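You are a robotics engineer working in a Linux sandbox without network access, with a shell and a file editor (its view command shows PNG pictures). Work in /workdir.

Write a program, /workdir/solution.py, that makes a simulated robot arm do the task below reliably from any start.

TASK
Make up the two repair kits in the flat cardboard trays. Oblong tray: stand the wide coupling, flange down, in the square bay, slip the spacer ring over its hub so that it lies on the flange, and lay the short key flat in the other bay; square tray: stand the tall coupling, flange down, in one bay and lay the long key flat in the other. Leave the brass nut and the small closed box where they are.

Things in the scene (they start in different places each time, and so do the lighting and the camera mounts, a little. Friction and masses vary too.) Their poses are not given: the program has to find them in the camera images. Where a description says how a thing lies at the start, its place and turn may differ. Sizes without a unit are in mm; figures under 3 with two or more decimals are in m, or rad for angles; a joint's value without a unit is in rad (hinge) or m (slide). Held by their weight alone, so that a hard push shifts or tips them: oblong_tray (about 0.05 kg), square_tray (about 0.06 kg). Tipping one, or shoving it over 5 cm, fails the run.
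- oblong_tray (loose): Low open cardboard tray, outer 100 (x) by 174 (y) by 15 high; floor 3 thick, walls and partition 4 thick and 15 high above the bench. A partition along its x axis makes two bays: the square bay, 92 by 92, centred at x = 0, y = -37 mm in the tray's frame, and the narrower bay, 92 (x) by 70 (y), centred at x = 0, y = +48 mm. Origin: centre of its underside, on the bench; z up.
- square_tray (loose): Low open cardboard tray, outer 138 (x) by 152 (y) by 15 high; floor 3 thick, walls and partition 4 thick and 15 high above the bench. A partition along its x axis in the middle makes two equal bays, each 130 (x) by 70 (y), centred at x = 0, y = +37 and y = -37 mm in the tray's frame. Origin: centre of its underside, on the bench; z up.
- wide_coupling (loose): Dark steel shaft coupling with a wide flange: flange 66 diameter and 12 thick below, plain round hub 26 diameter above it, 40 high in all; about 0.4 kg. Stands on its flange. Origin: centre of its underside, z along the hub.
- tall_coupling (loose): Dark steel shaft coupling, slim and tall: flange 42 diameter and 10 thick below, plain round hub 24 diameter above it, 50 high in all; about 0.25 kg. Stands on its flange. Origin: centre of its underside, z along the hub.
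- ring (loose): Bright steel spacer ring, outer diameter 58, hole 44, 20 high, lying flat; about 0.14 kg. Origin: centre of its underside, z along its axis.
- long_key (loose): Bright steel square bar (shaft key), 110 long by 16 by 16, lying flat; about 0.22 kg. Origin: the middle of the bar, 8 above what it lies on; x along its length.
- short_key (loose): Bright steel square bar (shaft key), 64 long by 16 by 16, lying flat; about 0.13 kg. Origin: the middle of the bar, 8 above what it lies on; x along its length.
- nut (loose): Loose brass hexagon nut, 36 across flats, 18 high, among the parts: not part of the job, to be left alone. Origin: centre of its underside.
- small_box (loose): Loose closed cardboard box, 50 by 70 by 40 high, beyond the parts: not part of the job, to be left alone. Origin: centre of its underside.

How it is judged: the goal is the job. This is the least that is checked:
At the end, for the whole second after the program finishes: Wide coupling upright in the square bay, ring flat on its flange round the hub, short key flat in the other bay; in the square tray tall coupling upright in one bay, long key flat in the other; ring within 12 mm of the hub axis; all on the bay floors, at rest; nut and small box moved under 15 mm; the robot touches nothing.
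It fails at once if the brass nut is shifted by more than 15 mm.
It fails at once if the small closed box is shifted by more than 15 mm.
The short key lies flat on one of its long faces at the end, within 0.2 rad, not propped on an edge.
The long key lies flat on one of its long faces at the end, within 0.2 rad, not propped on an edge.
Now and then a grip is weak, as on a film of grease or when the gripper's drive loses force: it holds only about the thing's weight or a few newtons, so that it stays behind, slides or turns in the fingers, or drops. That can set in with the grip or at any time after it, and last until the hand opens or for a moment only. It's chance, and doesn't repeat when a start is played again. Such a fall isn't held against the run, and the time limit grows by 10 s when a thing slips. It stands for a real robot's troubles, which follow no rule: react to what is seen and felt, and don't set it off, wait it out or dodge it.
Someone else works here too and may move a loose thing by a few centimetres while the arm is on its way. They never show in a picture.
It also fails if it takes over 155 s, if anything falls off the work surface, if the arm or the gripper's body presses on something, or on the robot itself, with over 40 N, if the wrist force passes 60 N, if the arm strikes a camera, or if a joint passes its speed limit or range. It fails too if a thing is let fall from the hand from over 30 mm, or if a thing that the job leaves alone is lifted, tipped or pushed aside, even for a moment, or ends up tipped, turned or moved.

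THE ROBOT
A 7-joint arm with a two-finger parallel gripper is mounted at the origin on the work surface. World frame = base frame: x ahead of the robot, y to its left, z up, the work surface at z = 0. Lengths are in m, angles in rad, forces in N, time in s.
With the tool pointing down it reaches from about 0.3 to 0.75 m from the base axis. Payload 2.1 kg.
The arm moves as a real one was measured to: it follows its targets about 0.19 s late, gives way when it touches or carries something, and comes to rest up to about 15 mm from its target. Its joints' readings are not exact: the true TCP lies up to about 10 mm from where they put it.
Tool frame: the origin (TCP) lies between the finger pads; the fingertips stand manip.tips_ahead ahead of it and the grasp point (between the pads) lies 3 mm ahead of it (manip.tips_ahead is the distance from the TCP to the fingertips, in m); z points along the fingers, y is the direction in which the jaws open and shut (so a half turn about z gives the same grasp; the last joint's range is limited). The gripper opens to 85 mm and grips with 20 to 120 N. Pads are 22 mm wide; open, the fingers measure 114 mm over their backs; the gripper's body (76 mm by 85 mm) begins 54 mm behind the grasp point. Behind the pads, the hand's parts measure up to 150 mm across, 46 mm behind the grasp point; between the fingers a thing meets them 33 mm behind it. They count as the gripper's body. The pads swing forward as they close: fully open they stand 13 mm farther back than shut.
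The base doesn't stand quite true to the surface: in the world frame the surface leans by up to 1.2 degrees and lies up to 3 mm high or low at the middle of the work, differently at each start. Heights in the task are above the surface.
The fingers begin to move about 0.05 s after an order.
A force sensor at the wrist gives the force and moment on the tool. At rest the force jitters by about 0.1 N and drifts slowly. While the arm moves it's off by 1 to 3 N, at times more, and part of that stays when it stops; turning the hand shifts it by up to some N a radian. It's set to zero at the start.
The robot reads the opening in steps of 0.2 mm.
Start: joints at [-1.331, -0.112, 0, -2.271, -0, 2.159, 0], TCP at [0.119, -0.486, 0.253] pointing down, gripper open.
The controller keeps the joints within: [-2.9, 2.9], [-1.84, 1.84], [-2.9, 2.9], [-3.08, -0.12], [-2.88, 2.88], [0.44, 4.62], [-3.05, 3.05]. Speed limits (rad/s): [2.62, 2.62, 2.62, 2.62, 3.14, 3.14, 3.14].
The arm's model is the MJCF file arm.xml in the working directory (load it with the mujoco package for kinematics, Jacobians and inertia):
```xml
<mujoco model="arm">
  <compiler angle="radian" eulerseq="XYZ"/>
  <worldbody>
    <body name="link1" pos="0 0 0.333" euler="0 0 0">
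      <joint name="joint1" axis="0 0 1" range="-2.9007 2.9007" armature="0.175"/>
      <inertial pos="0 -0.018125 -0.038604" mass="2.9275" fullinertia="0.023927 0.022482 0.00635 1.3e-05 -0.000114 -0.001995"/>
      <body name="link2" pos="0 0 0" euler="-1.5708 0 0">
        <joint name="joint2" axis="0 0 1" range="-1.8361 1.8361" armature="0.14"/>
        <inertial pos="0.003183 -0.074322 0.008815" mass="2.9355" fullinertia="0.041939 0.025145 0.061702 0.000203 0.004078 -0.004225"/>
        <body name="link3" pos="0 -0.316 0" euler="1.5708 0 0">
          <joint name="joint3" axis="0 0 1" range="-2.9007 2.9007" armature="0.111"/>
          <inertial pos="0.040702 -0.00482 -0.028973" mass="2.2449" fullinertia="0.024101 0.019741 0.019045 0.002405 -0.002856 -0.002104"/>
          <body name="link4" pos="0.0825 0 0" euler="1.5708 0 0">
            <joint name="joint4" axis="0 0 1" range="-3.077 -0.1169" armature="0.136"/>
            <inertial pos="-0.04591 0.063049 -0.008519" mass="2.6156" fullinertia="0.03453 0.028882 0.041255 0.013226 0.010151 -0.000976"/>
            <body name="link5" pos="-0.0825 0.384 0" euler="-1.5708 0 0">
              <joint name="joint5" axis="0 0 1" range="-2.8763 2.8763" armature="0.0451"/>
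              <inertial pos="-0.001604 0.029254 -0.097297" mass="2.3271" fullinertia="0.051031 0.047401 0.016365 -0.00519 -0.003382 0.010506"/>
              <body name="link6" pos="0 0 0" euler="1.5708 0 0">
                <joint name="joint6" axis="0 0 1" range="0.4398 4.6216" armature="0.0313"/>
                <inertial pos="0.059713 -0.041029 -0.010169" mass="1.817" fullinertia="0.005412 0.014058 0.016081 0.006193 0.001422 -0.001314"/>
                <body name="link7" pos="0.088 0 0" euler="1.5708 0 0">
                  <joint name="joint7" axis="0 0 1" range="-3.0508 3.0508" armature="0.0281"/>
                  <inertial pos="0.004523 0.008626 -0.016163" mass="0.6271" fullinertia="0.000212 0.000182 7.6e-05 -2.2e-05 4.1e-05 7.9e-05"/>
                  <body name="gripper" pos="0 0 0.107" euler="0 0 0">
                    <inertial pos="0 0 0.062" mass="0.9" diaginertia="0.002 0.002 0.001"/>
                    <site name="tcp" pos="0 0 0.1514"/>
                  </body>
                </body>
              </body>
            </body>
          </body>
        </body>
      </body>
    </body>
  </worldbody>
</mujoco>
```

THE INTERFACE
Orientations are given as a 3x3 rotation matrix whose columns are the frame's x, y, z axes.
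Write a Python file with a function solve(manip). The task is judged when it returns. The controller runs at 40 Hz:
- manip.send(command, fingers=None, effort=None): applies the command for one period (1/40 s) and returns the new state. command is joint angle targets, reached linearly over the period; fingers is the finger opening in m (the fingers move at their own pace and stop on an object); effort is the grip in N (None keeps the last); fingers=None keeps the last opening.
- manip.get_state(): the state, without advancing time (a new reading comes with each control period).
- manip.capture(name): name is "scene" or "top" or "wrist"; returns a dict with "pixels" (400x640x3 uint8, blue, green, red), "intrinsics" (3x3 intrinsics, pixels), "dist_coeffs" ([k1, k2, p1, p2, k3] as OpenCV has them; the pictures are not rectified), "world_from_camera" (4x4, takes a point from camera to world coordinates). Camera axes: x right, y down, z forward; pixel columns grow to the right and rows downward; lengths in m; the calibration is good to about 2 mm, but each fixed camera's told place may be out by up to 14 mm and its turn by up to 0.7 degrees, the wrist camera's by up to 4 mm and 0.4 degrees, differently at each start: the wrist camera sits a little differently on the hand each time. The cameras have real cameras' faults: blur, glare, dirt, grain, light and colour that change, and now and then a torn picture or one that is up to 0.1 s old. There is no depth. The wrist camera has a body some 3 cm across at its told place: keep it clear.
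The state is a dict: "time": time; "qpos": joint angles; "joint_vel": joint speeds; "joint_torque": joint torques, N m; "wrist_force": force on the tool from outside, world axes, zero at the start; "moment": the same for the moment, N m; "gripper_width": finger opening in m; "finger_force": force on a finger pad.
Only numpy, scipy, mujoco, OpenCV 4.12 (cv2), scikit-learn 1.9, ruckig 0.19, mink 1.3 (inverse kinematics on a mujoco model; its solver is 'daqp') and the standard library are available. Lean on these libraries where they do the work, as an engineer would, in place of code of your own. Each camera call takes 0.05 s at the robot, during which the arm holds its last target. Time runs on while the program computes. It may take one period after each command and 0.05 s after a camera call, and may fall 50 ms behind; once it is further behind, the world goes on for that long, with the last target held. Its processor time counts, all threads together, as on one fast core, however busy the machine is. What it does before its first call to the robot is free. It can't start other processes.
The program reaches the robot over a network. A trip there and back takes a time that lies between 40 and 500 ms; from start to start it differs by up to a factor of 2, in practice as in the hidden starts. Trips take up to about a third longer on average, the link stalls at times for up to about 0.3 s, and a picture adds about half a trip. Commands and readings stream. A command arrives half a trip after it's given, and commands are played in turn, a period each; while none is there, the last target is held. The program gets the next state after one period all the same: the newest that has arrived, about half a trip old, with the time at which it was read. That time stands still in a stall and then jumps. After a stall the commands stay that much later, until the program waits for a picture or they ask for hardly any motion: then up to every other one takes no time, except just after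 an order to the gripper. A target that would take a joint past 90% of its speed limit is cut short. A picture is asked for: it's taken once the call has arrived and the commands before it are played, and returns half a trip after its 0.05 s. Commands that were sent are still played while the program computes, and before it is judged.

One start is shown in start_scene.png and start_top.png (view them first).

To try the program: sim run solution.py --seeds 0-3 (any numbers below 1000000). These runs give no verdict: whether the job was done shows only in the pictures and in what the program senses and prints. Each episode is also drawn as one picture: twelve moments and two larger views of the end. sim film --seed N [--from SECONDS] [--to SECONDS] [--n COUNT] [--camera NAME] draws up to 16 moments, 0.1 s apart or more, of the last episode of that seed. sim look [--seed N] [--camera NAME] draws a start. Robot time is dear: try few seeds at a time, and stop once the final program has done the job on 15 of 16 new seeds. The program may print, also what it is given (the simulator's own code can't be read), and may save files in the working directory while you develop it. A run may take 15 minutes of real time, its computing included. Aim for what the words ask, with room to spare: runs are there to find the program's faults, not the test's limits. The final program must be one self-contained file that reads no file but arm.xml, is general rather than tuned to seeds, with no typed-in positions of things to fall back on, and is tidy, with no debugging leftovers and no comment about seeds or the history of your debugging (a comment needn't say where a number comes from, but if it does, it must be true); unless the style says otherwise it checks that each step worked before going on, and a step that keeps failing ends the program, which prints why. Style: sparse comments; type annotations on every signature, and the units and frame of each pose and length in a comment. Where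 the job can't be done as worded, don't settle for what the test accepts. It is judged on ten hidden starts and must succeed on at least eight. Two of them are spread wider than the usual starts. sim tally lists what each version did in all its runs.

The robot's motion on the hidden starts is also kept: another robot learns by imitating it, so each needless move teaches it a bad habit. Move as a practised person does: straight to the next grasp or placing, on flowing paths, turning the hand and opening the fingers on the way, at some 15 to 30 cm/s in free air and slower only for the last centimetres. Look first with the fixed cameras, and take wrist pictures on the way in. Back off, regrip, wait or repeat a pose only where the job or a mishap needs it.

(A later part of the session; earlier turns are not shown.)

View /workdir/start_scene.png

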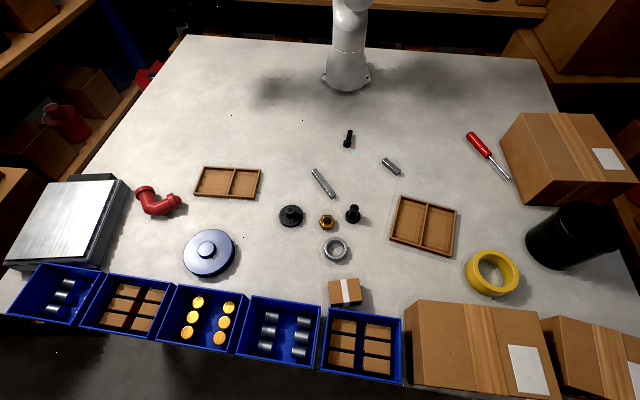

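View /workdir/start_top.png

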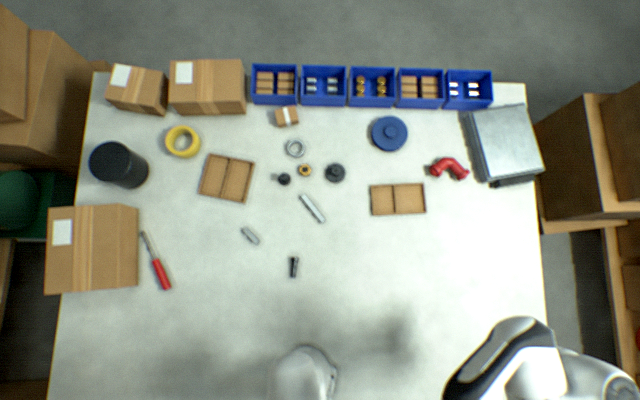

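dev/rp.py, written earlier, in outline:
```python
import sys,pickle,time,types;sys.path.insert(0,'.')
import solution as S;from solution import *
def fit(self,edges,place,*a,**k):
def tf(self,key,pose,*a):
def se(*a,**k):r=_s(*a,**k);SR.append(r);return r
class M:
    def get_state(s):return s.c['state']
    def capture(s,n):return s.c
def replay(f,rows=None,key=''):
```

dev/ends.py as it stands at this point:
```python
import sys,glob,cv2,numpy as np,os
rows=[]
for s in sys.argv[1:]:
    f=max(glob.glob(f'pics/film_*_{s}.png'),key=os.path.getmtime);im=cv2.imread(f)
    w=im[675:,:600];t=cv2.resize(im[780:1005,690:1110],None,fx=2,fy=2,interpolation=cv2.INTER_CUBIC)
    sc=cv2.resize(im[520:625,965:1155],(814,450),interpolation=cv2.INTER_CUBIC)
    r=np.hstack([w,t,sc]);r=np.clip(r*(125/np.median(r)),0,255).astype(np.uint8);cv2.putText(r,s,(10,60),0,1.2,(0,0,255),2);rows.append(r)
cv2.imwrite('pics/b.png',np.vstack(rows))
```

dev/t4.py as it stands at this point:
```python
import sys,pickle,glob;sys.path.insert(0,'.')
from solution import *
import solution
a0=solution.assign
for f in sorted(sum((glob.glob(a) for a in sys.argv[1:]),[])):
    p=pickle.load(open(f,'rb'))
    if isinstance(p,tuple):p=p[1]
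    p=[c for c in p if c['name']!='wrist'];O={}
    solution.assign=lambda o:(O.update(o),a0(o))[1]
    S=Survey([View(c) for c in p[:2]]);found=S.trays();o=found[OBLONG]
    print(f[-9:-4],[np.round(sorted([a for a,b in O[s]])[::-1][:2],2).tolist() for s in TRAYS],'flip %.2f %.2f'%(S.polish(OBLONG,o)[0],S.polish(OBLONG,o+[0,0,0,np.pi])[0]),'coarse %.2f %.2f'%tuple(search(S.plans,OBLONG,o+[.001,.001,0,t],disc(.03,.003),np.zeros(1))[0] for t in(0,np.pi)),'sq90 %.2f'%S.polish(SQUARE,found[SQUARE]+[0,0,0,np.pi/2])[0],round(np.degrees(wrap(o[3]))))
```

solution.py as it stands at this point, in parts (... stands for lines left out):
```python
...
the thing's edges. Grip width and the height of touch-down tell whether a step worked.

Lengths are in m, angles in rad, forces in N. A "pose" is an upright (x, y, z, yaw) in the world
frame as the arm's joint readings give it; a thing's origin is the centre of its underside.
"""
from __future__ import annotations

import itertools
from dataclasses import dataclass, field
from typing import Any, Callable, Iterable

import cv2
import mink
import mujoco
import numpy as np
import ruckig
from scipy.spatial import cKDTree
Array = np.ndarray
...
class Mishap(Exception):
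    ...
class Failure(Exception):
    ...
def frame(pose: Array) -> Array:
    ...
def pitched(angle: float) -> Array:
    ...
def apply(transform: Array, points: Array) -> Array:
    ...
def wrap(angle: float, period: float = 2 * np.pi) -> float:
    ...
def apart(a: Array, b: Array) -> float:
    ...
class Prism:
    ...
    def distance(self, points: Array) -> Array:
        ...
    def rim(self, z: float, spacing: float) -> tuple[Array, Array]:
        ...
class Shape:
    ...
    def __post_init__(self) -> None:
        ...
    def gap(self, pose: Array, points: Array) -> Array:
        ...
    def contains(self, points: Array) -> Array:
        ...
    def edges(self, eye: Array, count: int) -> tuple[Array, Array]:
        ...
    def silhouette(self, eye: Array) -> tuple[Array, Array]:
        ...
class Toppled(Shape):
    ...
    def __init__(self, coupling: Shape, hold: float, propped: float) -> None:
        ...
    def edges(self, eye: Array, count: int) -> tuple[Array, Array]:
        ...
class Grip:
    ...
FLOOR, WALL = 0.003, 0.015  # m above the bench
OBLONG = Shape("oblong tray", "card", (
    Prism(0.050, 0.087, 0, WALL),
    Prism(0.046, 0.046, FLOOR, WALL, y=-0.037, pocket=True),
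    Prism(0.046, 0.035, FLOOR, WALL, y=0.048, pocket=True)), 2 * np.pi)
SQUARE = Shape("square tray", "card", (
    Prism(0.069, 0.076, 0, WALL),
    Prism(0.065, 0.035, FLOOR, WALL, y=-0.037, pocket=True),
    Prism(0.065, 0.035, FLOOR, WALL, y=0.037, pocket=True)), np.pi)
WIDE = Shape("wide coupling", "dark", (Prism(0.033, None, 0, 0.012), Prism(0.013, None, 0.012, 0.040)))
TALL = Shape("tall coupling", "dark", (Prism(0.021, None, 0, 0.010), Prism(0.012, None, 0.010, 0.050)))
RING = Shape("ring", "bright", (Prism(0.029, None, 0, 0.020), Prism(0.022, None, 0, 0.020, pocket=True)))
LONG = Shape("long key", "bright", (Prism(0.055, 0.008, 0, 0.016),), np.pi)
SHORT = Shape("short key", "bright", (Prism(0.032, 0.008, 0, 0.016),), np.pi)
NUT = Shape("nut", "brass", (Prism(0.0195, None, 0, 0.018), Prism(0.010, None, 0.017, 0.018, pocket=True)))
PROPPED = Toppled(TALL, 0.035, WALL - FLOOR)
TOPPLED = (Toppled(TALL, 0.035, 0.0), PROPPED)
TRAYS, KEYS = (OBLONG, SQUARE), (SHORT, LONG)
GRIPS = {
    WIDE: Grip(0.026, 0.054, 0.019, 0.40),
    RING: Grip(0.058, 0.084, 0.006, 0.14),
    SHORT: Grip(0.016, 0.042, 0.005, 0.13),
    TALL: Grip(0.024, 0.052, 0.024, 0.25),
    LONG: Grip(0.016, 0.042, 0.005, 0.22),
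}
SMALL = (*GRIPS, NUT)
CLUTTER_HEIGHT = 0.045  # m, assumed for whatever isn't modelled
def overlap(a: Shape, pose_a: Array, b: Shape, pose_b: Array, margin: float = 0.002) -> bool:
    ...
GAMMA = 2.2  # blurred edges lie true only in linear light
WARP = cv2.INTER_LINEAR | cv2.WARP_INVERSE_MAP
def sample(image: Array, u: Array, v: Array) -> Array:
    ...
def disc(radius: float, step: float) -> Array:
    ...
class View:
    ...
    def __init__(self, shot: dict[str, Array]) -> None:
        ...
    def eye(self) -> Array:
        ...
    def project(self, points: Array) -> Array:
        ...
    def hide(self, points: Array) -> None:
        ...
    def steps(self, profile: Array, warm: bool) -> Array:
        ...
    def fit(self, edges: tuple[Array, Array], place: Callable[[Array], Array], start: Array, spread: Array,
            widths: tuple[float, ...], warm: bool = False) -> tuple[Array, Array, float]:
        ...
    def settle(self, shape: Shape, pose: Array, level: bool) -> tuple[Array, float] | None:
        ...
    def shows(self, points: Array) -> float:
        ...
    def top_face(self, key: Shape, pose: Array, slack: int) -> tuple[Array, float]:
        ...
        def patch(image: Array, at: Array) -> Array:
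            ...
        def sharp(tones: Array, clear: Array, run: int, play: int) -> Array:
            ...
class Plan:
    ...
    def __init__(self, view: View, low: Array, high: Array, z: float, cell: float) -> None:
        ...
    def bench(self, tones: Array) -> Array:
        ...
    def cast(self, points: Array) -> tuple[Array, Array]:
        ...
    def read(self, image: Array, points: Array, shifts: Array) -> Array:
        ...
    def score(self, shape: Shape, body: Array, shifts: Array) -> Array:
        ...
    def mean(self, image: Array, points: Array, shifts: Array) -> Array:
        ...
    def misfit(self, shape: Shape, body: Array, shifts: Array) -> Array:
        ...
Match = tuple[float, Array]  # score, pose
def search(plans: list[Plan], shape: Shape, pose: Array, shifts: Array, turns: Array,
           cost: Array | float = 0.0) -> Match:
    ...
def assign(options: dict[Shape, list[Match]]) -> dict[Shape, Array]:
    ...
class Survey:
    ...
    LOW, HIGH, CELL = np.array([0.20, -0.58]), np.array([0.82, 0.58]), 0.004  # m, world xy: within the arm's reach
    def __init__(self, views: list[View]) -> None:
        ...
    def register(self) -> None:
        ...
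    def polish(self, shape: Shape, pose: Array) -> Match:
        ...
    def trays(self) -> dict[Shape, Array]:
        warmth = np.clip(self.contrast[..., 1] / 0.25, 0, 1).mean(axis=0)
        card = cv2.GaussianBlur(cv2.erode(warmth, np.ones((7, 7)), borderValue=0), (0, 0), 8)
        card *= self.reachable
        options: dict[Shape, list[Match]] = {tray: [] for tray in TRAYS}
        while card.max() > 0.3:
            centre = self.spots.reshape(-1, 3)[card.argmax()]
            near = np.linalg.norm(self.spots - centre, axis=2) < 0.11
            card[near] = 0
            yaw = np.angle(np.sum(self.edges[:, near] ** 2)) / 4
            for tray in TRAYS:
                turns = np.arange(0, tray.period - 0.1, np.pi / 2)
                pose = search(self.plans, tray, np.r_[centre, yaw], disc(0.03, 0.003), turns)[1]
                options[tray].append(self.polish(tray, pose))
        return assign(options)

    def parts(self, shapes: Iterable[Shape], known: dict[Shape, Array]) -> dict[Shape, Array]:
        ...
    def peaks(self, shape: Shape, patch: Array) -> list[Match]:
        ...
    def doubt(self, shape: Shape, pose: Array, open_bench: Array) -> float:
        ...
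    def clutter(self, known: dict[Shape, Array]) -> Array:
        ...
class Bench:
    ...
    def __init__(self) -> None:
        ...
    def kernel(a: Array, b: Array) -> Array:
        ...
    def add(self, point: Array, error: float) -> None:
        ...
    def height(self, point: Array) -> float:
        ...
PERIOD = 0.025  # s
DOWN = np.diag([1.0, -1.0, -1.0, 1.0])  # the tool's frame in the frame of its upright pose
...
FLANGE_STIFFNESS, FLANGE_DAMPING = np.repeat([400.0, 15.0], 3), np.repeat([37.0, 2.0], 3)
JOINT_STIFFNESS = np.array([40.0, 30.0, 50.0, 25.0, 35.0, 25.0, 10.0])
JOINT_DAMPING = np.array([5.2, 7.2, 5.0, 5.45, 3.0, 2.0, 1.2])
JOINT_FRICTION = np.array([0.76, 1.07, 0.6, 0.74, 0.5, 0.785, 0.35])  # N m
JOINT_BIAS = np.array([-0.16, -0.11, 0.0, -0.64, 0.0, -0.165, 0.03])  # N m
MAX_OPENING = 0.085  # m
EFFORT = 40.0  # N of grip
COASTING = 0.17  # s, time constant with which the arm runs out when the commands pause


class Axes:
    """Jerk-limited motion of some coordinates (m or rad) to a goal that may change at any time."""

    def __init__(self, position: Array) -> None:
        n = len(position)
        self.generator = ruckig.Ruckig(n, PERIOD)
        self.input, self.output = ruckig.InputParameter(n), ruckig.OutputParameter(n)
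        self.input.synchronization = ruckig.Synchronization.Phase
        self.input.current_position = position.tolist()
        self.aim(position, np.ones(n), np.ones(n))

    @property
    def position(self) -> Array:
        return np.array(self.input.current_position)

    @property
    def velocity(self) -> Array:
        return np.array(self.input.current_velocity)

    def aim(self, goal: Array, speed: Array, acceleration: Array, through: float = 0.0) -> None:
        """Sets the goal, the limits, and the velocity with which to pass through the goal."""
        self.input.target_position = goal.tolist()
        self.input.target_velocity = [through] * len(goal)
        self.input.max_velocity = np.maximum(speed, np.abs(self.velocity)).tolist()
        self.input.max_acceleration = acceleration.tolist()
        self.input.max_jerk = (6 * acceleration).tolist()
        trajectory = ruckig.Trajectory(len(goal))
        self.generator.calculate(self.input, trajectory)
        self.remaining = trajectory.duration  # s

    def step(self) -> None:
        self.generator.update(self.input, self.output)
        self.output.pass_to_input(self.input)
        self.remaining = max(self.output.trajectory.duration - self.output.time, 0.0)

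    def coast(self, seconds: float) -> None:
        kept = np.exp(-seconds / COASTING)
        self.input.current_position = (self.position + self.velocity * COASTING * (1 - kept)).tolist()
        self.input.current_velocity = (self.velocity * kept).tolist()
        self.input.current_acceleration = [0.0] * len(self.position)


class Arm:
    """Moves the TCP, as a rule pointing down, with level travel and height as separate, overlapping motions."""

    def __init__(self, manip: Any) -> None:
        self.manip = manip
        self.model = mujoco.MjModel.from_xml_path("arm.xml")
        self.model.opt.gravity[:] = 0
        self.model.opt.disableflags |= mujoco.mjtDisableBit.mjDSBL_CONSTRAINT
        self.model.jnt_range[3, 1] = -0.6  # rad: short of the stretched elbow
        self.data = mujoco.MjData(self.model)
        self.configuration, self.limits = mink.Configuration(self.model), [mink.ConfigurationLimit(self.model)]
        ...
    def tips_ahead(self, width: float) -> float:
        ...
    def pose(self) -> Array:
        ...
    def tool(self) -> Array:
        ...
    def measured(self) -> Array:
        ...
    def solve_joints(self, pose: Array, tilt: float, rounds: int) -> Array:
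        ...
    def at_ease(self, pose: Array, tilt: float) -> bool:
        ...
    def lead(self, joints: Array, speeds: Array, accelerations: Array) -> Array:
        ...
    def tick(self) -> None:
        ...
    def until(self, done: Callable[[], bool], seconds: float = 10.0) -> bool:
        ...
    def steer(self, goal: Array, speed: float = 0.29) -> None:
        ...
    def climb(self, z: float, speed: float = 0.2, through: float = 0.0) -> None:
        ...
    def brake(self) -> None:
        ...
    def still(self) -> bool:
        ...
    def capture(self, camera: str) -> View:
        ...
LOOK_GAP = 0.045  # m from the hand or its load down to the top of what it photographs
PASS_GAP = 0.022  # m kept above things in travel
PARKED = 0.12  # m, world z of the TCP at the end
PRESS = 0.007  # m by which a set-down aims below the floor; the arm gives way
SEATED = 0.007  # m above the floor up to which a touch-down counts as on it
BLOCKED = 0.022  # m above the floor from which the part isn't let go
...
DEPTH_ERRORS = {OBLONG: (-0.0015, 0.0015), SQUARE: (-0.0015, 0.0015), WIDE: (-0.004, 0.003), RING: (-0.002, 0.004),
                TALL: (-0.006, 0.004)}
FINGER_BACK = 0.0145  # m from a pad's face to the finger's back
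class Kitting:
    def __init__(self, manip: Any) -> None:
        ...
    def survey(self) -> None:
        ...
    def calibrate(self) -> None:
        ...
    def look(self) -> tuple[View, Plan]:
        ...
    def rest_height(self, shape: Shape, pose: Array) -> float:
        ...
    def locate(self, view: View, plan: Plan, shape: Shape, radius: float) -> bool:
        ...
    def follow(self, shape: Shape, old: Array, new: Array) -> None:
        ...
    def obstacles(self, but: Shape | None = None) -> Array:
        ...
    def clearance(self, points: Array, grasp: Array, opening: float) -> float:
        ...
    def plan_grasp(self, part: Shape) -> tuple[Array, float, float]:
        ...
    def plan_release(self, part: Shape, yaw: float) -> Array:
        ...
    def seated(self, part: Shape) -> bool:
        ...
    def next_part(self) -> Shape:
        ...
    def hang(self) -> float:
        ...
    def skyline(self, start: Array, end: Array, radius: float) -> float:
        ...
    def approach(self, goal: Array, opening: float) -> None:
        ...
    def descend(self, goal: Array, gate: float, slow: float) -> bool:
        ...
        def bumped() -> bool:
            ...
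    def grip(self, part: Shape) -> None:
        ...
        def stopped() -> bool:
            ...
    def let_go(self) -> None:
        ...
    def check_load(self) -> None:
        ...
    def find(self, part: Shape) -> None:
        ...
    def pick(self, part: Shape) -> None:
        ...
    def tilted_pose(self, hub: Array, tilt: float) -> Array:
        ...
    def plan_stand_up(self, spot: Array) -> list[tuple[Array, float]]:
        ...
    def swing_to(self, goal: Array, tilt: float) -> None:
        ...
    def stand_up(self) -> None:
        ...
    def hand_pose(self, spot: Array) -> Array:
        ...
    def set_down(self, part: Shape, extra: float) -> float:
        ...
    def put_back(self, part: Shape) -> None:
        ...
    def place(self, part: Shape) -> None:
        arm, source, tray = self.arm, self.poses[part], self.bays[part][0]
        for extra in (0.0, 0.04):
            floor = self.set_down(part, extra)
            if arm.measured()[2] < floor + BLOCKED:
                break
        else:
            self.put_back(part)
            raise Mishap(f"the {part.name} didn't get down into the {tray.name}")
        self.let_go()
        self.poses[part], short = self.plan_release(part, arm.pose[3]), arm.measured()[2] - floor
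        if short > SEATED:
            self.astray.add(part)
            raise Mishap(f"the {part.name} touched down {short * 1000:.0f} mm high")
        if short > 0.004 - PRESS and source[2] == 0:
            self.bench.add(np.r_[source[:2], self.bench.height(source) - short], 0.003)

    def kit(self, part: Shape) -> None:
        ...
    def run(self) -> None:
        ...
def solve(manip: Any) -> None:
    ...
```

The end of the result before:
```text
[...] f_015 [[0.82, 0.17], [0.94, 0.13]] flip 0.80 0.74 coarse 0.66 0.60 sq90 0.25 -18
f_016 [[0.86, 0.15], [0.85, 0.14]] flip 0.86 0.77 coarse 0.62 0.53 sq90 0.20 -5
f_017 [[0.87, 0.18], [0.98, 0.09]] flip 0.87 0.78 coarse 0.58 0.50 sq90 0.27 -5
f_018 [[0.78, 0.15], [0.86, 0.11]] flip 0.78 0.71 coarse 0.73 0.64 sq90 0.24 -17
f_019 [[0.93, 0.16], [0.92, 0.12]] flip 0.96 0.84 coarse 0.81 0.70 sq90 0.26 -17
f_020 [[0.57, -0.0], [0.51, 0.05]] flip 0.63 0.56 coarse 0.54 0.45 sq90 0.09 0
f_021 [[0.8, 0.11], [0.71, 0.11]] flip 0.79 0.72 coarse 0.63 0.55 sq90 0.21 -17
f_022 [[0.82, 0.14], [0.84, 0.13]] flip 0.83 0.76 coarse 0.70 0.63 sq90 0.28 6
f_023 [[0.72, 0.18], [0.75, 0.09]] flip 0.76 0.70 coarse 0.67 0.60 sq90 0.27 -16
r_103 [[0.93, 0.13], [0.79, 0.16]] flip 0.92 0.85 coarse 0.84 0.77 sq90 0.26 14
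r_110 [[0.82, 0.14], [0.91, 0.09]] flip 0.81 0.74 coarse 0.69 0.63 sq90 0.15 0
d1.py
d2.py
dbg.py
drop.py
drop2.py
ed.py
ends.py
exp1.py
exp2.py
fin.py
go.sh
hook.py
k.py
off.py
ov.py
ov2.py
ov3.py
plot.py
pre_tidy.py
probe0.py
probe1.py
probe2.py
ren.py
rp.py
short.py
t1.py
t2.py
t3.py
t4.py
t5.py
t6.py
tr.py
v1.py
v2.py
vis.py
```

```bash
cd /workdir && cat > dev/flip.py <<'E'
import sys;sys.path.insert(0,'dev')
from rp import *
for f in sys.argv[1:]:
    log,pics,EV=pickle.load(open(f,'rb'));m=M();m.c=pics[0];K=Kitting(m);K.arm.tick=lambda:None;K.clutter=np.array([[0,0,0.]]);K.calibrate()
    e=[e for e in EV if e['shape']=='oblong tray']
    if not e:continue
    e=e[0];p=e['pre'];K.poses={NAMES[n]:v.copy() for n,v in p['poses'].items()};K.bench.samples=p['bench'];K.held=NAMES.get(p['held']);K.in_hand=p['in_hand'][[0,2,1]] if p['in_hand'][1] else p['in_hand'].copy()
    m.c=pics[e['pic']];K.arm.state=m.c['state'];v,pl=K.look();K.locate(v,pl,OBLONG,0.06);o=K.poses[OBLONG]+[0,0,K.bench.height(K.poses[OBLONG]),0]
    r=[search([pl],OBLONG,o+[0,0,0,t],disc(.003,.001),np.zeros(1))[0] for t in(0,np.pi)]
    sh=[v.shows(apply(frame(o),np.c_[np.linspace(-.04,.04,20),np.full(20,y),np.full(20,.015)])) for y in(.011,-.011)]
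    print(f,p['held'],'%.2f %.2f'%tuple(r),np.round(sh,2))
E
export OMP_NUM_THREADS=1; python dev/flip.py data/r_00[3-8].pkl data/r_103.pkl data/d/*; cat dev/probe2.py | head -30; cat dev/ren.py
```

```text
data/r_003.pkl wide coupling 0.93 0.89 [0.1 0.1]
data/r_004.pkl wide coupling 1.09 0.98 [0.9 0.3]
data/r_005.pkl wide coupling 1.10 1.03 [1.0 0.3]
data/r_006.pkl wide coupling 1.03 0.94 [0.8 0.3]
data/r_007.pkl wide coupling 0.98 0.93 [0.6 0.4]
data/r_008.pkl wide coupling 1.05 0.92 [1.0 0.5]
data/r_103.pkl wide coupling 1.02 0.90 [1.0 0.6]
data/d/r_009.pkl None 0.88 0.75 [1.0 1.0]
data/d/r_010.pkl None 1.02 0.91 [1.0 1.0]
data/d/r_011.pkl None 1.07 0.94 [1.0 1.0]
data/d/r_012.pkl wide coupling 1.02 0.96 [0.5 0.3]
import pickle, uuid
def solve(manip):
    pics=[]
    for n in('scene','top','scene','top','wrist'):
        c=manip.capture(n);c['name']=n;c['state']=manip.get_state();pics.append(c)
    u=uuid.uuid4().hex[:6];print('ID',u)
    pickle.dump(pics,open('data/tmp_%s.pkl'%u,'wb'))
import sys,re,os
for l in sys.stdin:
    m=re.match(r'seed (\d+):',l)
    if m:s=int(m[1])
    m=re.search(r'ID (\w+)',l)
    if m:os.rename(f'data/tmp_{m[1]}.pkl',f'data/{sys.argv[1]}_{s:03d}.pkl')
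    elif 'drawn' not in l:print(l,end='')
```

```bash
cd /workdir && cat > /tmp/e12.py <<'E'
exec(open('dev/ed.py').read())
rep("""                turns = np.arange(0, tray.period - 0.1, np.pi / 2)
                pose = search(self.plans, tray, np.r_[centre, yaw], disc(0.03, 0.003), turns)[1]
                options[tray].append(self.polish(tray, pose))
        return assign(options)
""","""                pose = search(self.plans, tray, np.r_[centre, yaw], disc(0.03, 0.003), np.array([0, np.pi / 2]))[1]
                options[tray].append(self.polish(tray, pose))
        options[OBLONG] = [self.polish(OBLONG, max(pose, pose + [0, 0, 0, np.pi], key=self.partition))
                           for _, pose in options[OBLONG]]
        return assign(options)

    def partition(self, pose: Array) -> float:
        \"\"\"How much the tones change across the place of the oblong tray's partition, for the tray at pose.\"\"\"
        bay = OBLONG.prisms[1]
        ridge = np.c_[np.linspace(-0.035, 0.035, 30), np.full(30, bay.y + bay.half_y + 0.002), np.full(30, WALL)]
        across = np.outer(np.linspace(-0.006, 0.006, 7), frame(pose)[:2, 1])
        profiles = [plan.mean(plan.contrast, apply(frame(pose), ridge), across) for plan in self.plans]
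        return float(np.sum(np.diff(profiles) ** 2))
""")
done()
E
python /tmp/e12.py; cat > dev/t4.py <<'E'
import sys,pickle,glob;sys.path.insert(0,'.')
from solution import *
import solution
a0=solution.assign
for f in sorted(sum((glob.glob(a) for a in sys.argv[1:]),[])):
    p=pickle.load(open(f,'rb'))
    if isinstance(p,tuple):p=p[1]
    p=[c for c in p if c['name']!='wrist'];O={}
    solution.assign=lambda o:(O.update(o),a0(o))[1]
    S=Survey([View(c) for c in p[:2]]);found=S.trays();o=found[OBLONG]
    print(f[-9:-4],[np.round(sorted([a for a,b in O[s]])[::-1][:2],2).tolist() for s in TRAYS],'flip %.2f %.2f'%(S.polish(OBLONG,o)[0],S.polish(OBLONG,o+[0,0,0,np.pi])[0]),'ratio %.1f'%(S.partition(o)/S.partition(o+[0,0,0,np.pi])),round(np.degrees(wrap(o[3]))))
E
export OMP_NUM_THREADS=1; python dev/t4.py 'data/f_*' 'data/r_1*'
```

```text
f_000 [[0.49, 0.19], [0.75, 0.02]] flip 0.49 0.40 ratio 124.3 -20
f_001 [[0.94, 0.2], [0.94, 0.18]] flip 0.94 0.87 ratio 25.5 18
f_002 [[0.76, 0.12], [0.85, 0.08]] flip 0.78 0.67 ratio 3.2 -16
f_003 [[0.98, 0.14], [0.85, 0.16]] flip 0.98 0.87 ratio 35.1 3
f_004 [[0.76, 0.26], [0.77, 0.03]] flip 0.77 0.74 ratio 13.2 -17
f_005 [[0.85, 0.07], [0.66, 0.08]] flip 0.84 0.75 ratio 12.7 -8
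f_006 [[0.79, 0.13], [0.7, 0.09]] flip 0.79 0.73 ratio 8.0 -4
f_007 [[0.81, 0.09], [0.65, 0.12]] flip 0.83 0.74 ratio 224.9 -10
f_008 [[0.96, 0.2], [0.92, 0.19]] flip 0.98 0.93 ratio 16.6 11
f_009 [[0.8, 0.1], [0.69, 0.15]] flip 0.80 0.70 ratio 77.5 11
f_010 [[0.72, 0.15], [0.91, 0.08]] flip 0.72 0.63 ratio 131.5 -15
f_011 [[0.6, 0.11], [0.69, 0.13]] flip 0.60 0.55 ratio 6.2 -18
f_012 [[0.93, 0.18], [0.95, 0.16]] flip 0.93 0.82 ratio 1025.7 -13
f_013 [[0.82, 0.13], [0.7, 0.12]] flip 0.82 0.75 ratio 20.1 -9
f_014 [[0.75, 0.14], [0.79, 0.07]] flip 0.75 0.67 ratio 27.6 14
f_015 [[0.8, 0.26], [0.94, 0.13]] flip 0.82 0.76 ratio 28.8 -18
f_016 [[0.86, 0.14], [0.85, 0.14]] flip 0.86 0.77 ratio 166.5 -5
f_017 [[0.87, 0.2], [0.98, 0.09]] flip 0.87 0.78 ratio 142.6 -5
f_018 [[0.78, 0.17], [0.86, 0.11]] flip 0.78 0.71 ratio 242.9 -17
f_019 [[0.96, 0.18], [0.92, 0.12]] flip 0.93 0.82 ratio 980.2 -17
f_020 [[0.63, -0.07], [0.51, 0.05]] flip 0.63 0.54 ratio 106.0 0
f_021 [[0.79, 0.23], [0.71, 0.11]] flip 0.79 0.72 ratio 30.7 -17
f_022 [[0.83, 0.15], [0.84, 0.13]] flip 0.83 0.76 ratio 96.8 6
f_023 [[0.76, 0.19], [0.75, 0.09]] flip 0.76 0.70 ratio 23.7 -16
r_103 [[0.92, 0.15], [0.79, 0.16]] flip 0.92 0.85 ratio 33.8 14
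r_110 [[0.81, 0.14], [0.91, 0.09]] flip 0.81 0.74 ratio 191.9 0
```

```bash
cd /workdir && export OMP_NUM_THREADS=1; sim run dev/probe2.py --seeds 200-215 | python dev/ren.py g | grep -c ran; python dev/t2.py 'data/g_*'; python dev/t4.py 'data/g_*' | cut -d']' -f4-
```

View /workdir/pics/a.png

```text
16
200 1.04  ob 0.86 sq 0.77 wi 0.72 ri 0.67 sh 0.63 ta 0.74 lo 0.52(0.28, 0.78, 0.11) nu 0.77
201 1.08  ob 0.74 sq 0.81 wi 0.83 ri 0.60 sh 0.55 ta 0.76 lo 0.53 nu 0.83
202 0.86  ob 0.81 sq 0.75 wi 0.77 ri 0.61 sh 0.66 ta 0.70 lo 0.70 nu 0.79
203 0.94  ob 0.71 sq 0.74 wi 0.58 ri 0.50 sh 0.59(0.55, 0.33, 0.03) ta 0.39 lo 0.55(0.34, 0.31, 0.04) nu 0.42
204 0.90  ob 0.59 sq 0.88 wi 0.79 ri 0.66 sh 0.55 ta 0.75 lo 0.70 nu 0.81
205 1.14  ob 0.73 sq 0.72 wi 0.79 ri 0.68 sh 0.65(0.5, 0.73, 0.02) ta 0.77 lo 0.64 nu 0.85
206 1.06  ob 0.78 sq 0.66 wi 0.67 ri 0.44 sh 0.40(0.28, 0.34, 0.01) ta 0.75 lo 0.47 nu 0.74
207 1.07  ob 0.66 sq 0.52 wi 0.86 ri 0.59 sh 0.67 ta 0.81 lo 0.82 nu 0.79
208 1.01  ob 0.66 sq 0.75 wi 0.75 ri 0.70 sh 0.60 ta 0.76 lo 0.66 nu 0.86
209 0.93  ob 0.73 sq 0.60 wi 0.78 ri 0.58 sh 0.65 ta 0.76 lo 0.79 nu 0.62
210 0.99  ob 0.82 sq 0.84 wi 0.72 ri 0.69 sh 0.56(0.35, 0.31, -0.05) ta 0.62 lo 0.72 nu 0.85
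211 0.79  ob 0.76 sq 0.67 wi 0.78 ri 0.52 sh 0.48(0.39, 0.34, -0.03) ta 0.75 lo 0.46 nu 0.74
212 0.97  ob 0.60 sq 0.78 wi 0.75 ri 0.66 sh 0.63 ta 0.73 lo 0.67 nu 0.82
213 0.96  ob 0.85 sq 0.87 wi 0.77 ri 0.64 sh 0.69 ta 0.80 lo 0.82 nu 0.82
214 0.96  ob 0.90 sq 0.83 wi 0.75 ri 0.67 sh 0.54(0.35, 0.32, 0.05) ta 0.75 lo 0.73 nu 0.81
215 0.87  ob 0.77 sq 0.87 wi 0.82 ri 0.68 sh 0.74 ta 0.79 lo 0.67 nu 0.83
 flip 0.86 0.80 ratio 9.7 -12
 flip 0.74 0.70 ratio 21.4 4
 flip 0.81 0.72 ratio 4.8 7
 flip 0.71 0.71 ratio 2.2 -11
 flip 0.59 0.50 ratio 39.7 -12
 flip 0.73 0.63 ratio 51.0 -12
 flip 0.79 0.72 ratio 38.4 -7
 flip 0.65 0.59 ratio 20.3 3
 flip 0.66 0.64 ratio 21.6 2
 flip 0.73 0.64 ratio 34.5 -20
 flip 0.82 0.73 ratio 281.9 5
 flip 0.76 0.70 ratio 75.3 6
 flip 0.61 0.51 ratio 9.3 10
 flip 0.88 0.81 ratio 127.8 -4
 flip 0.90 0.80 ratio 30.4 17
 flip 0.77 0.72 ratio 40.8 13
```

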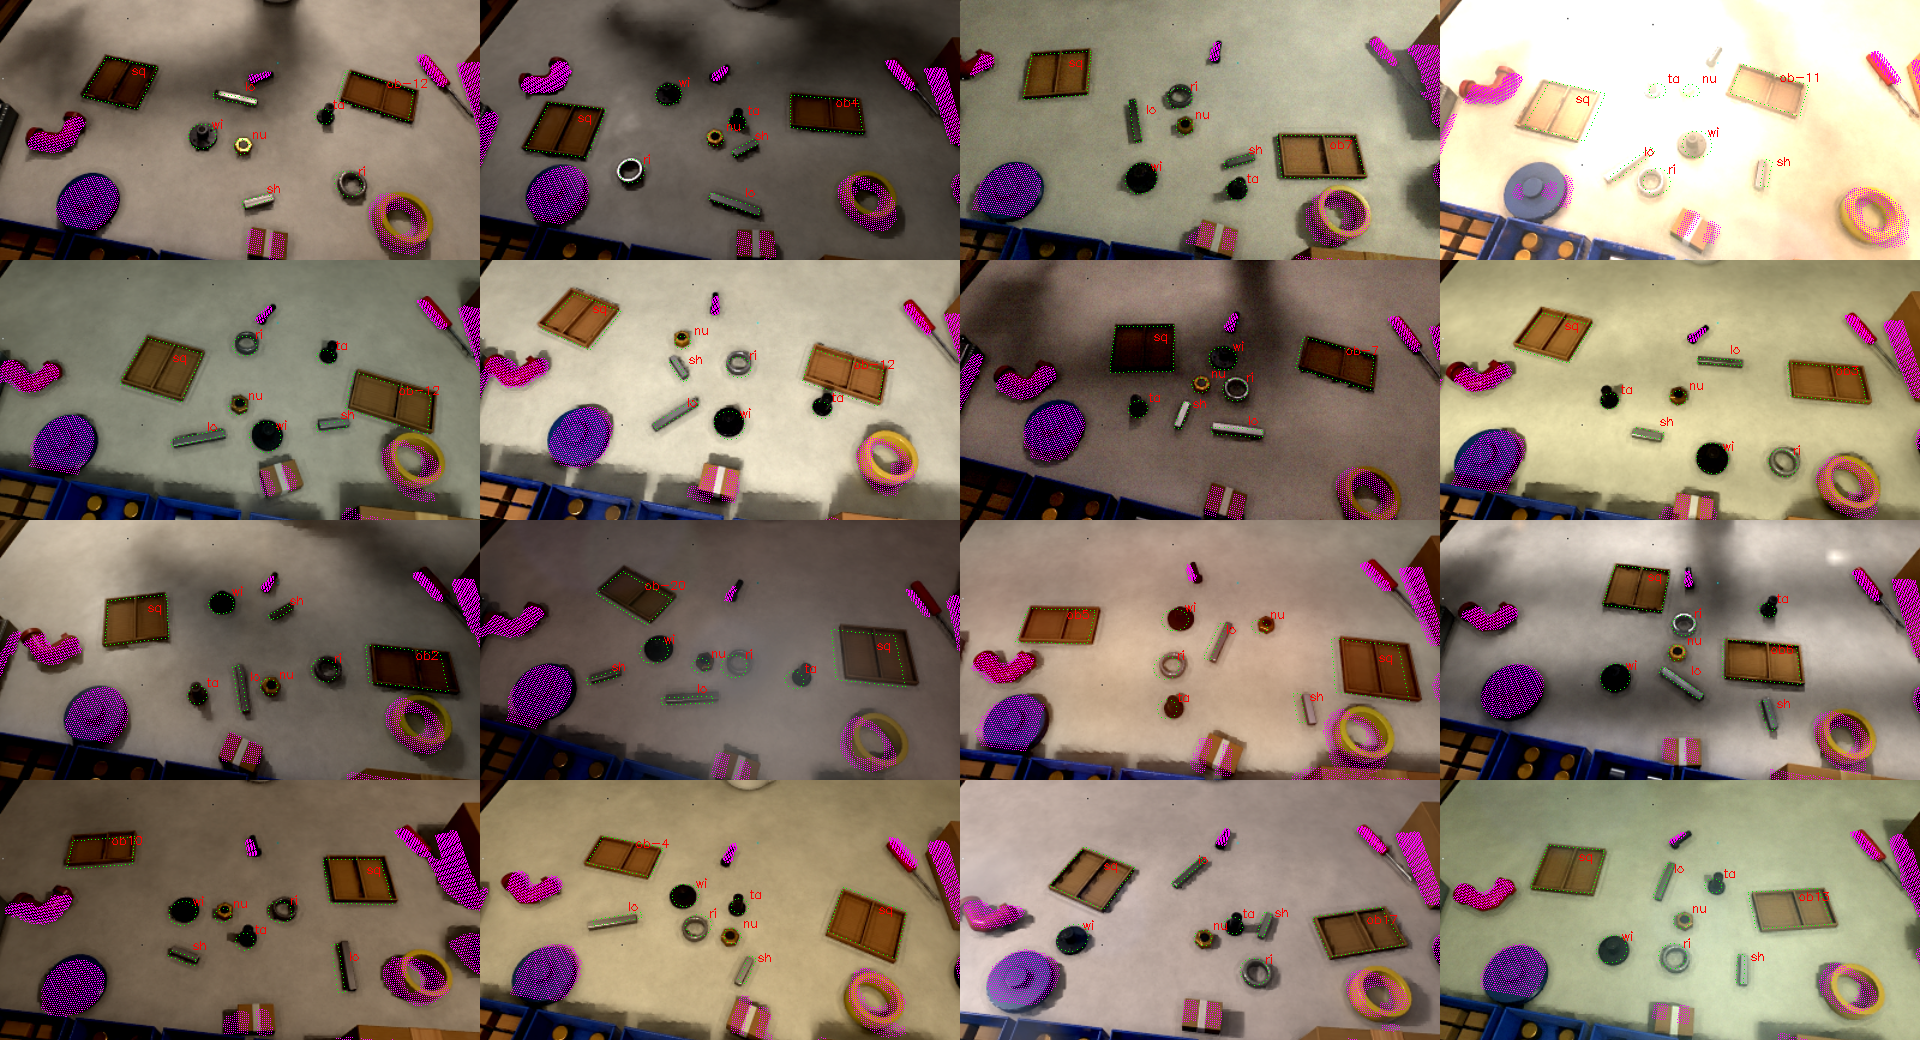

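```bash
cd /workdir && cat > /tmp/e13.py <<'E'
exec(open('dev/ed.py').read())
rep("""            self.put_back(part)
""","""            self.put_back(part)
            if floor == -np.inf:
                raise Mishap(f"the wrist camera doesn't show the {tray.name}")
""")
done()
E
python /tmp/e13.py; awk 'length>120' solution.py; md5sum solution.py; sim run solution.py --seeds 110-110 | grep -v drawn; sim run solution.py --seeds 300-302 | grep -v drawn; python dev/ends.py 110 300 301 302
```

View /workdir/pics/b.png

```text
d4097622b9e9e61bc16c54a68ad6f9c7  solution.py
seed 110: ran (40.58 s, 0.99 s of it while the program computed)
  peaks (forces smoothed over 0.04 s; joint_speed as a share of its limit): {'wrist_N': 9.12, 'joint_speed': 0.37}
  printed:
    Both kits are made up.
1 run
seed 300: ran (39.3 s, 1.04 s of it while the program computed)
  peaks (forces smoothed over 0.04 s; joint_speed as a share of its limit): {'wrist_N': 16.26, 'joint_speed': 0.53}; upsets: ['wide_coupling was moved 15 mm at 3.7 s']
  printed:
    Both kits are made up.
seed 301: ran (36.08 s, 0.89 s of it while the program computed)
  peaks (forces smoothed over 0.04 s; joint_speed as a share of its limit): {'wrist_N': 15.5, 'joint_speed': 0.45}; upsets: ['wide_coupling was moved 23 mm at 3.4 s']
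  printed:
    Both kits are made up.
seed 302: stopped at 8.43 s: the program stopped with an error, or used up its computing time (8.43 s, 0.97 s of it while the program computed)
  peaks (forces smoothed over 0.04 s; joint_speed as a share of its limit): {'wrist_N': 4.81, 'joint_speed': 0.34}; upsets: ['wide_coupling was moved 35 mm at 4.1 s']
  printed:
    Traceback (most recent call last):
      File "/workdir/solution.py", line 1306, in solve
        Kitting(manip).run()
        ~~~~~~~~~~~~~~~~~~^^
      File "/workdir/solution.py", line 1299, in run
        self.kit(self.next_part())
        ~~~~~~~~^^^^^^^^^^^^^^^^^^
      File "/workdir/solution.py", line 1286, in kit
        self.pick(part)
        ~~~~~~~~~^^^^^^
      File "/workdir/solution.py", line 1154, in pick
        view, plan = self.look()
                     ~~~~~~~~~^^
      File "/workdir/solution.py", line 886, in look
        self.arm.tick()  # here and in locate: keeps the arm moving while the picture is worked on
        ~~~~~~~~~~~~~^^
      File "/workdir/solution.py", line 749, in tick
        self.level.step()
        ~~~~~~~~~~~~~~~^^
      File "/workdir/solution.py", line 667, in step
        self.generator.update(self.input, self.output)
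        ~~~~~~~~~~~~~~~~~~~~~^^^^^^^^^^^^^^^^^^^^^^^^^
    ruckig.RuckigError: 
    [ruckig] error in step 2 in dof: 0 for t sync: 0.000000 input: 
    inp.synchronization = Synchronization.Phase
    inp.current_position = [0.5810772260852133, 0.2620286070347569, 0.0656267267635669, 0]
    inp.current_velocity = [1.381138181978829e-14, 4.575241749552179e-14, -2.152338480900473e-17, 0]
    inp.current_acceleration = [0, 0, 0, 0]
    inp.target_position = [0.5810772260852098, 0.2620286070347458, 0.06562672676356696, 0]
    inp.target_velocity = [0, 0, 0, 0]
    inp.target_acceleration = [0, 0, 0, 0]
    inp.max_velocity = [0.08699999999999999, 0.2880965381778413, 1.2, 0.7]
    inp.max_acceleration = [0.24, 0.7947490708354243, 3, 1.5]
    inp.max_jerk = [1.44, 4.768494425012547, 18, 9]
    inp.max_position = [inf, inf, inf, inf]
    inp.min_position = [-inf, -inf, -inf, -inf]
    
    Mishap: the wide coupling slipped out.
3 run
```

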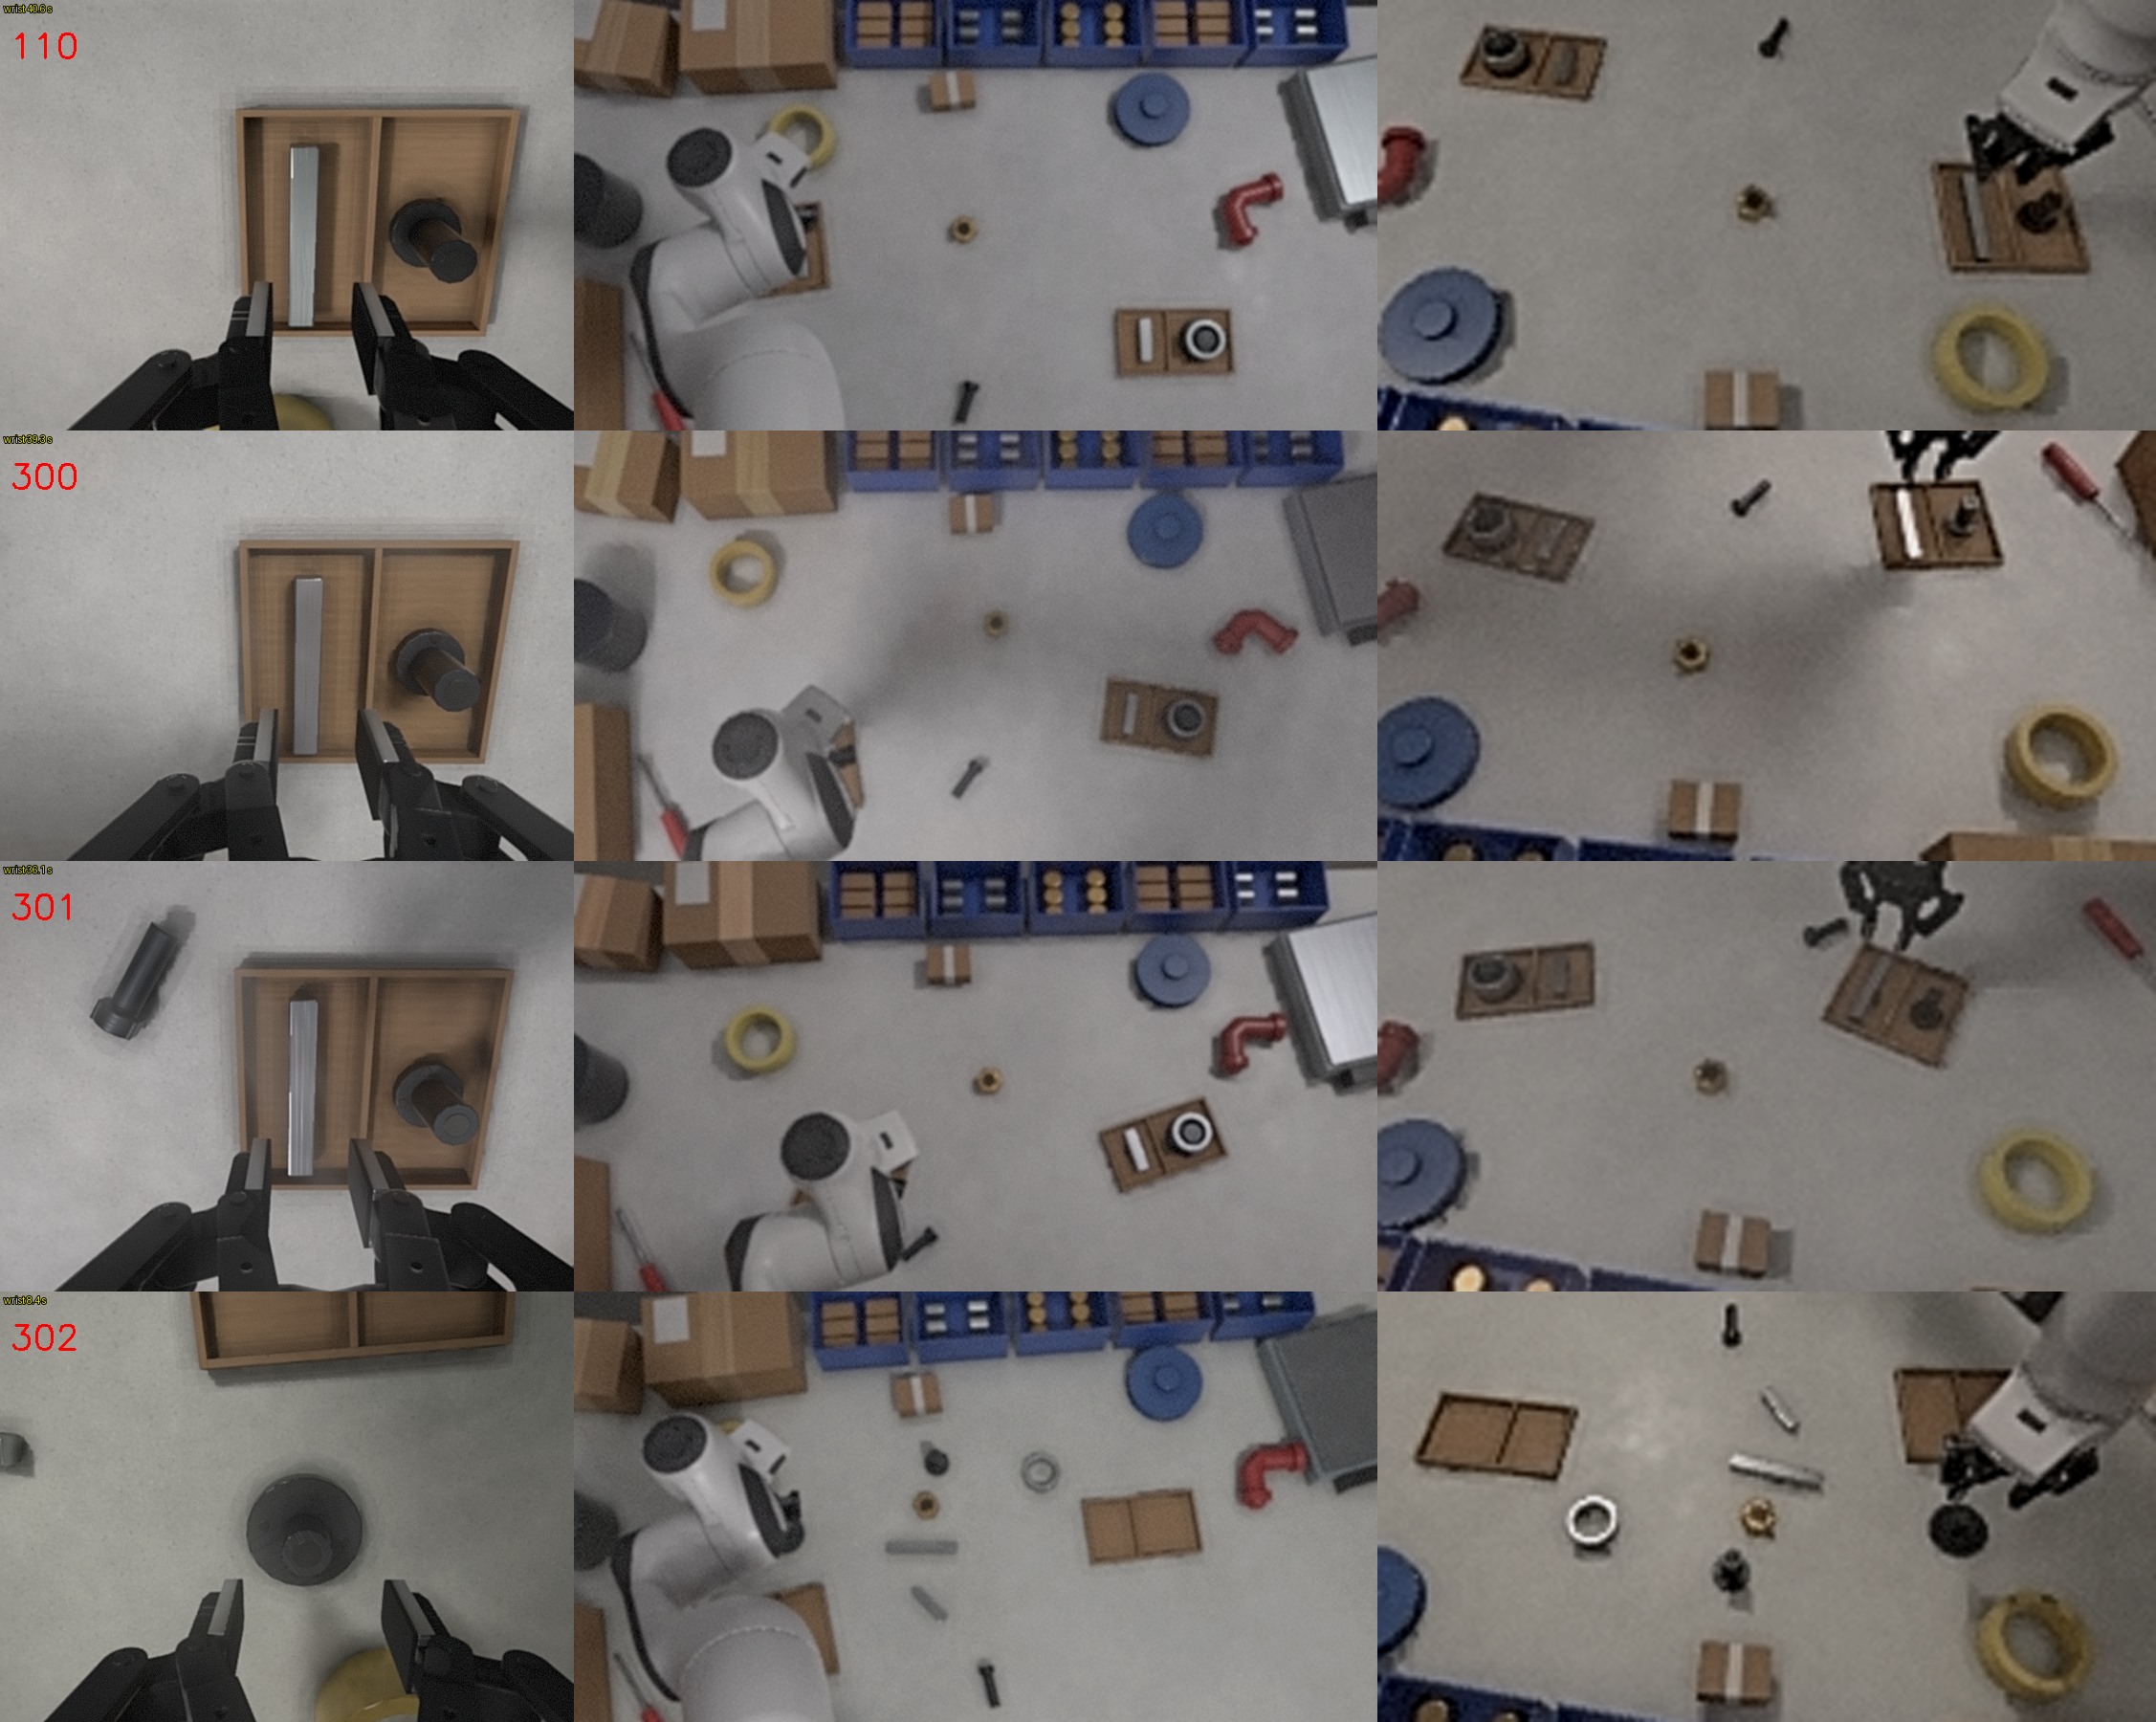

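```bash
cd /workdir && cp solution.py dev/prev.py && cat > /tmp/e14.py <<'E'
exec(open('dev/ed.py').read())
span("class Axes:","class Arm:",'''class Axes:
    """Jerk-limited motion of some coordinates (m or rad) to a goal that may change at any time."""

    def __init__(self, position: Array) -> None:
        n = len(position)
        self.generator, self.input, self.trajectory = ruckig.Ruckig(n), ruckig.InputParameter(n), ruckig.Trajectory(n)
        self.position, self.velocity, self.acceleration = position, np.zeros(n), np.zeros(n)
        self.aim(position, np.ones(n), np.ones(n))

    @property
    def remaining(self) -> float:
        """Time (s) to the goal."""
        return max(self.trajectory.duration - self.elapsed, 0.0)

    def aim(self, goal: Array, speed: Array, acceleration: Array, through: float = 0.0) -> None:
        """Sets the goal, the limits, and the velocity with which to pass through the goal."""
        self.input.target_position = goal.round(5).tolist()
        self.input.target_velocity = [through] * len(goal)
        self.input.max_velocity = np.maximum(speed, np.abs(self.velocity)).tolist()
        self.input.max_acceleration = acceleration.tolist()
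        self.input.max_jerk = (6 * acceleration).tolist()
        self.plan()

    def plan(self) -> None:
        """Plans a straight path if ruckig finds one; rounding spares it residues that it can't synchronise."""
        state = np.round([self.position, self.velocity, self.acceleration], 5).tolist()
        self.input.current_position, self.input.current_velocity, self.input.current_acceleration = state
        self.elapsed = 0.0  # s
        for mode in (ruckig.Synchronization.Phase, ruckig.Synchronization.No):
            self.input.synchronization = mode
            with contextlib.suppress(ruckig.RuckigError):
                self.generator.calculate(self.input, self.trajectory)
                return
        raise Failure("no trajectory leads to the next goal")

    def step(self) -> None:
        self.elapsed += PERIOD
        self.position, self.velocity, self.acceleration = np.array(self.trajectory.at_time(self.elapsed))

    def coast(self, seconds: float) -> None:
        kept = np.exp(-seconds / COASTING)
        self.position = self.position + self.velocity * COASTING * (1 - kept)
        self.velocity, self.acceleration = self.velocity * kept, np.zeros(len(self.position))
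        self.plan()


''')
rep("import itertools","import contextlib\nimport itertools")
done()
E
python /tmp/e14.py; cat > dev/fuzz.py <<'E'
import sys,time;sys.path.insert(0,'.');sys.path.insert(0,'dev')
import numpy as np,ruckig,solution,prev
for mod in (prev,solution):
    rng=np.random.default_rng(0);bad=0;nos=0;n=0;t=time.time();mx=0
    for ep in range(2500):
        L=mod.Axes(np.r_[rng.uniform(-.5,.5,3),0]);V=mod.Axes(rng.uniform(0,.3,1));g=L.position
        try:
            for k in range(25):
                r=rng.random();n+=1
                if r<.55:
                    m=rng.integers(5)
                    g=[np.r_[rng.uniform(-.5,.5,3),0],g,L.position+.28*L.velocity*[1,1,1,0],L.position+rng.normal(size=4)*[1,1,1,0]*10**rng.uniform(-14,-2),np.r_[g[:3],rng.choice([0,.6])]][m]
                    w=g[:2]-L.position[:2];sh=np.maximum(abs(w)/(np.linalg.norm(w)+1e-9),.3)
                    L.aim(g,np.r_[rng.choice([.15,.29])*sh,1.2,.7],np.r_[.8*sh,3,1.5])
                elif r<.8:
                    th=rng.choice([0,0,-.04]);V.aim(V.position+rng.choice([0,rng.normal()*.05]),np.array([.12 if th else rng.choice([.04,.07,.22])]),np.array([.8]),th)
                else:
                    s=rng.choice([0,rng.uniform(.05,.5)]);L.coast(s);V.coast(s)
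                nos+=L.input.synchronization==ruckig.Synchronization.No
                for i in range(rng.choice([0,1,3,15,90])):
                    p=L.position;L.step();V.step();mx=max(mx,np.abs(L.position-p)[:2].max()*40)
        except Exception as e:bad+=1;err=e
    print(mod.__name__,'errors',bad,'fallbacks',nos,'ops',n,'vmax',mx,round(time.time()-t))
E
OMP_NUM_THREADS=1 python dev/fuzz.py; python -c "
from scipy.spatial import cKDTree;import numpy as np;print(cKDTree(np.empty((0,2))).query(np.zeros((2,2)),distance_upper_bound=.1))"
```

```text
prev errors 25 fallbacks 0 ops 62291 vmax 0.4230581456949456 9
solution errors 0 fallbacks 0 ops 62500 vmax 0.4230600000000001 11
(array([inf, inf]), array([0, 0]))
```

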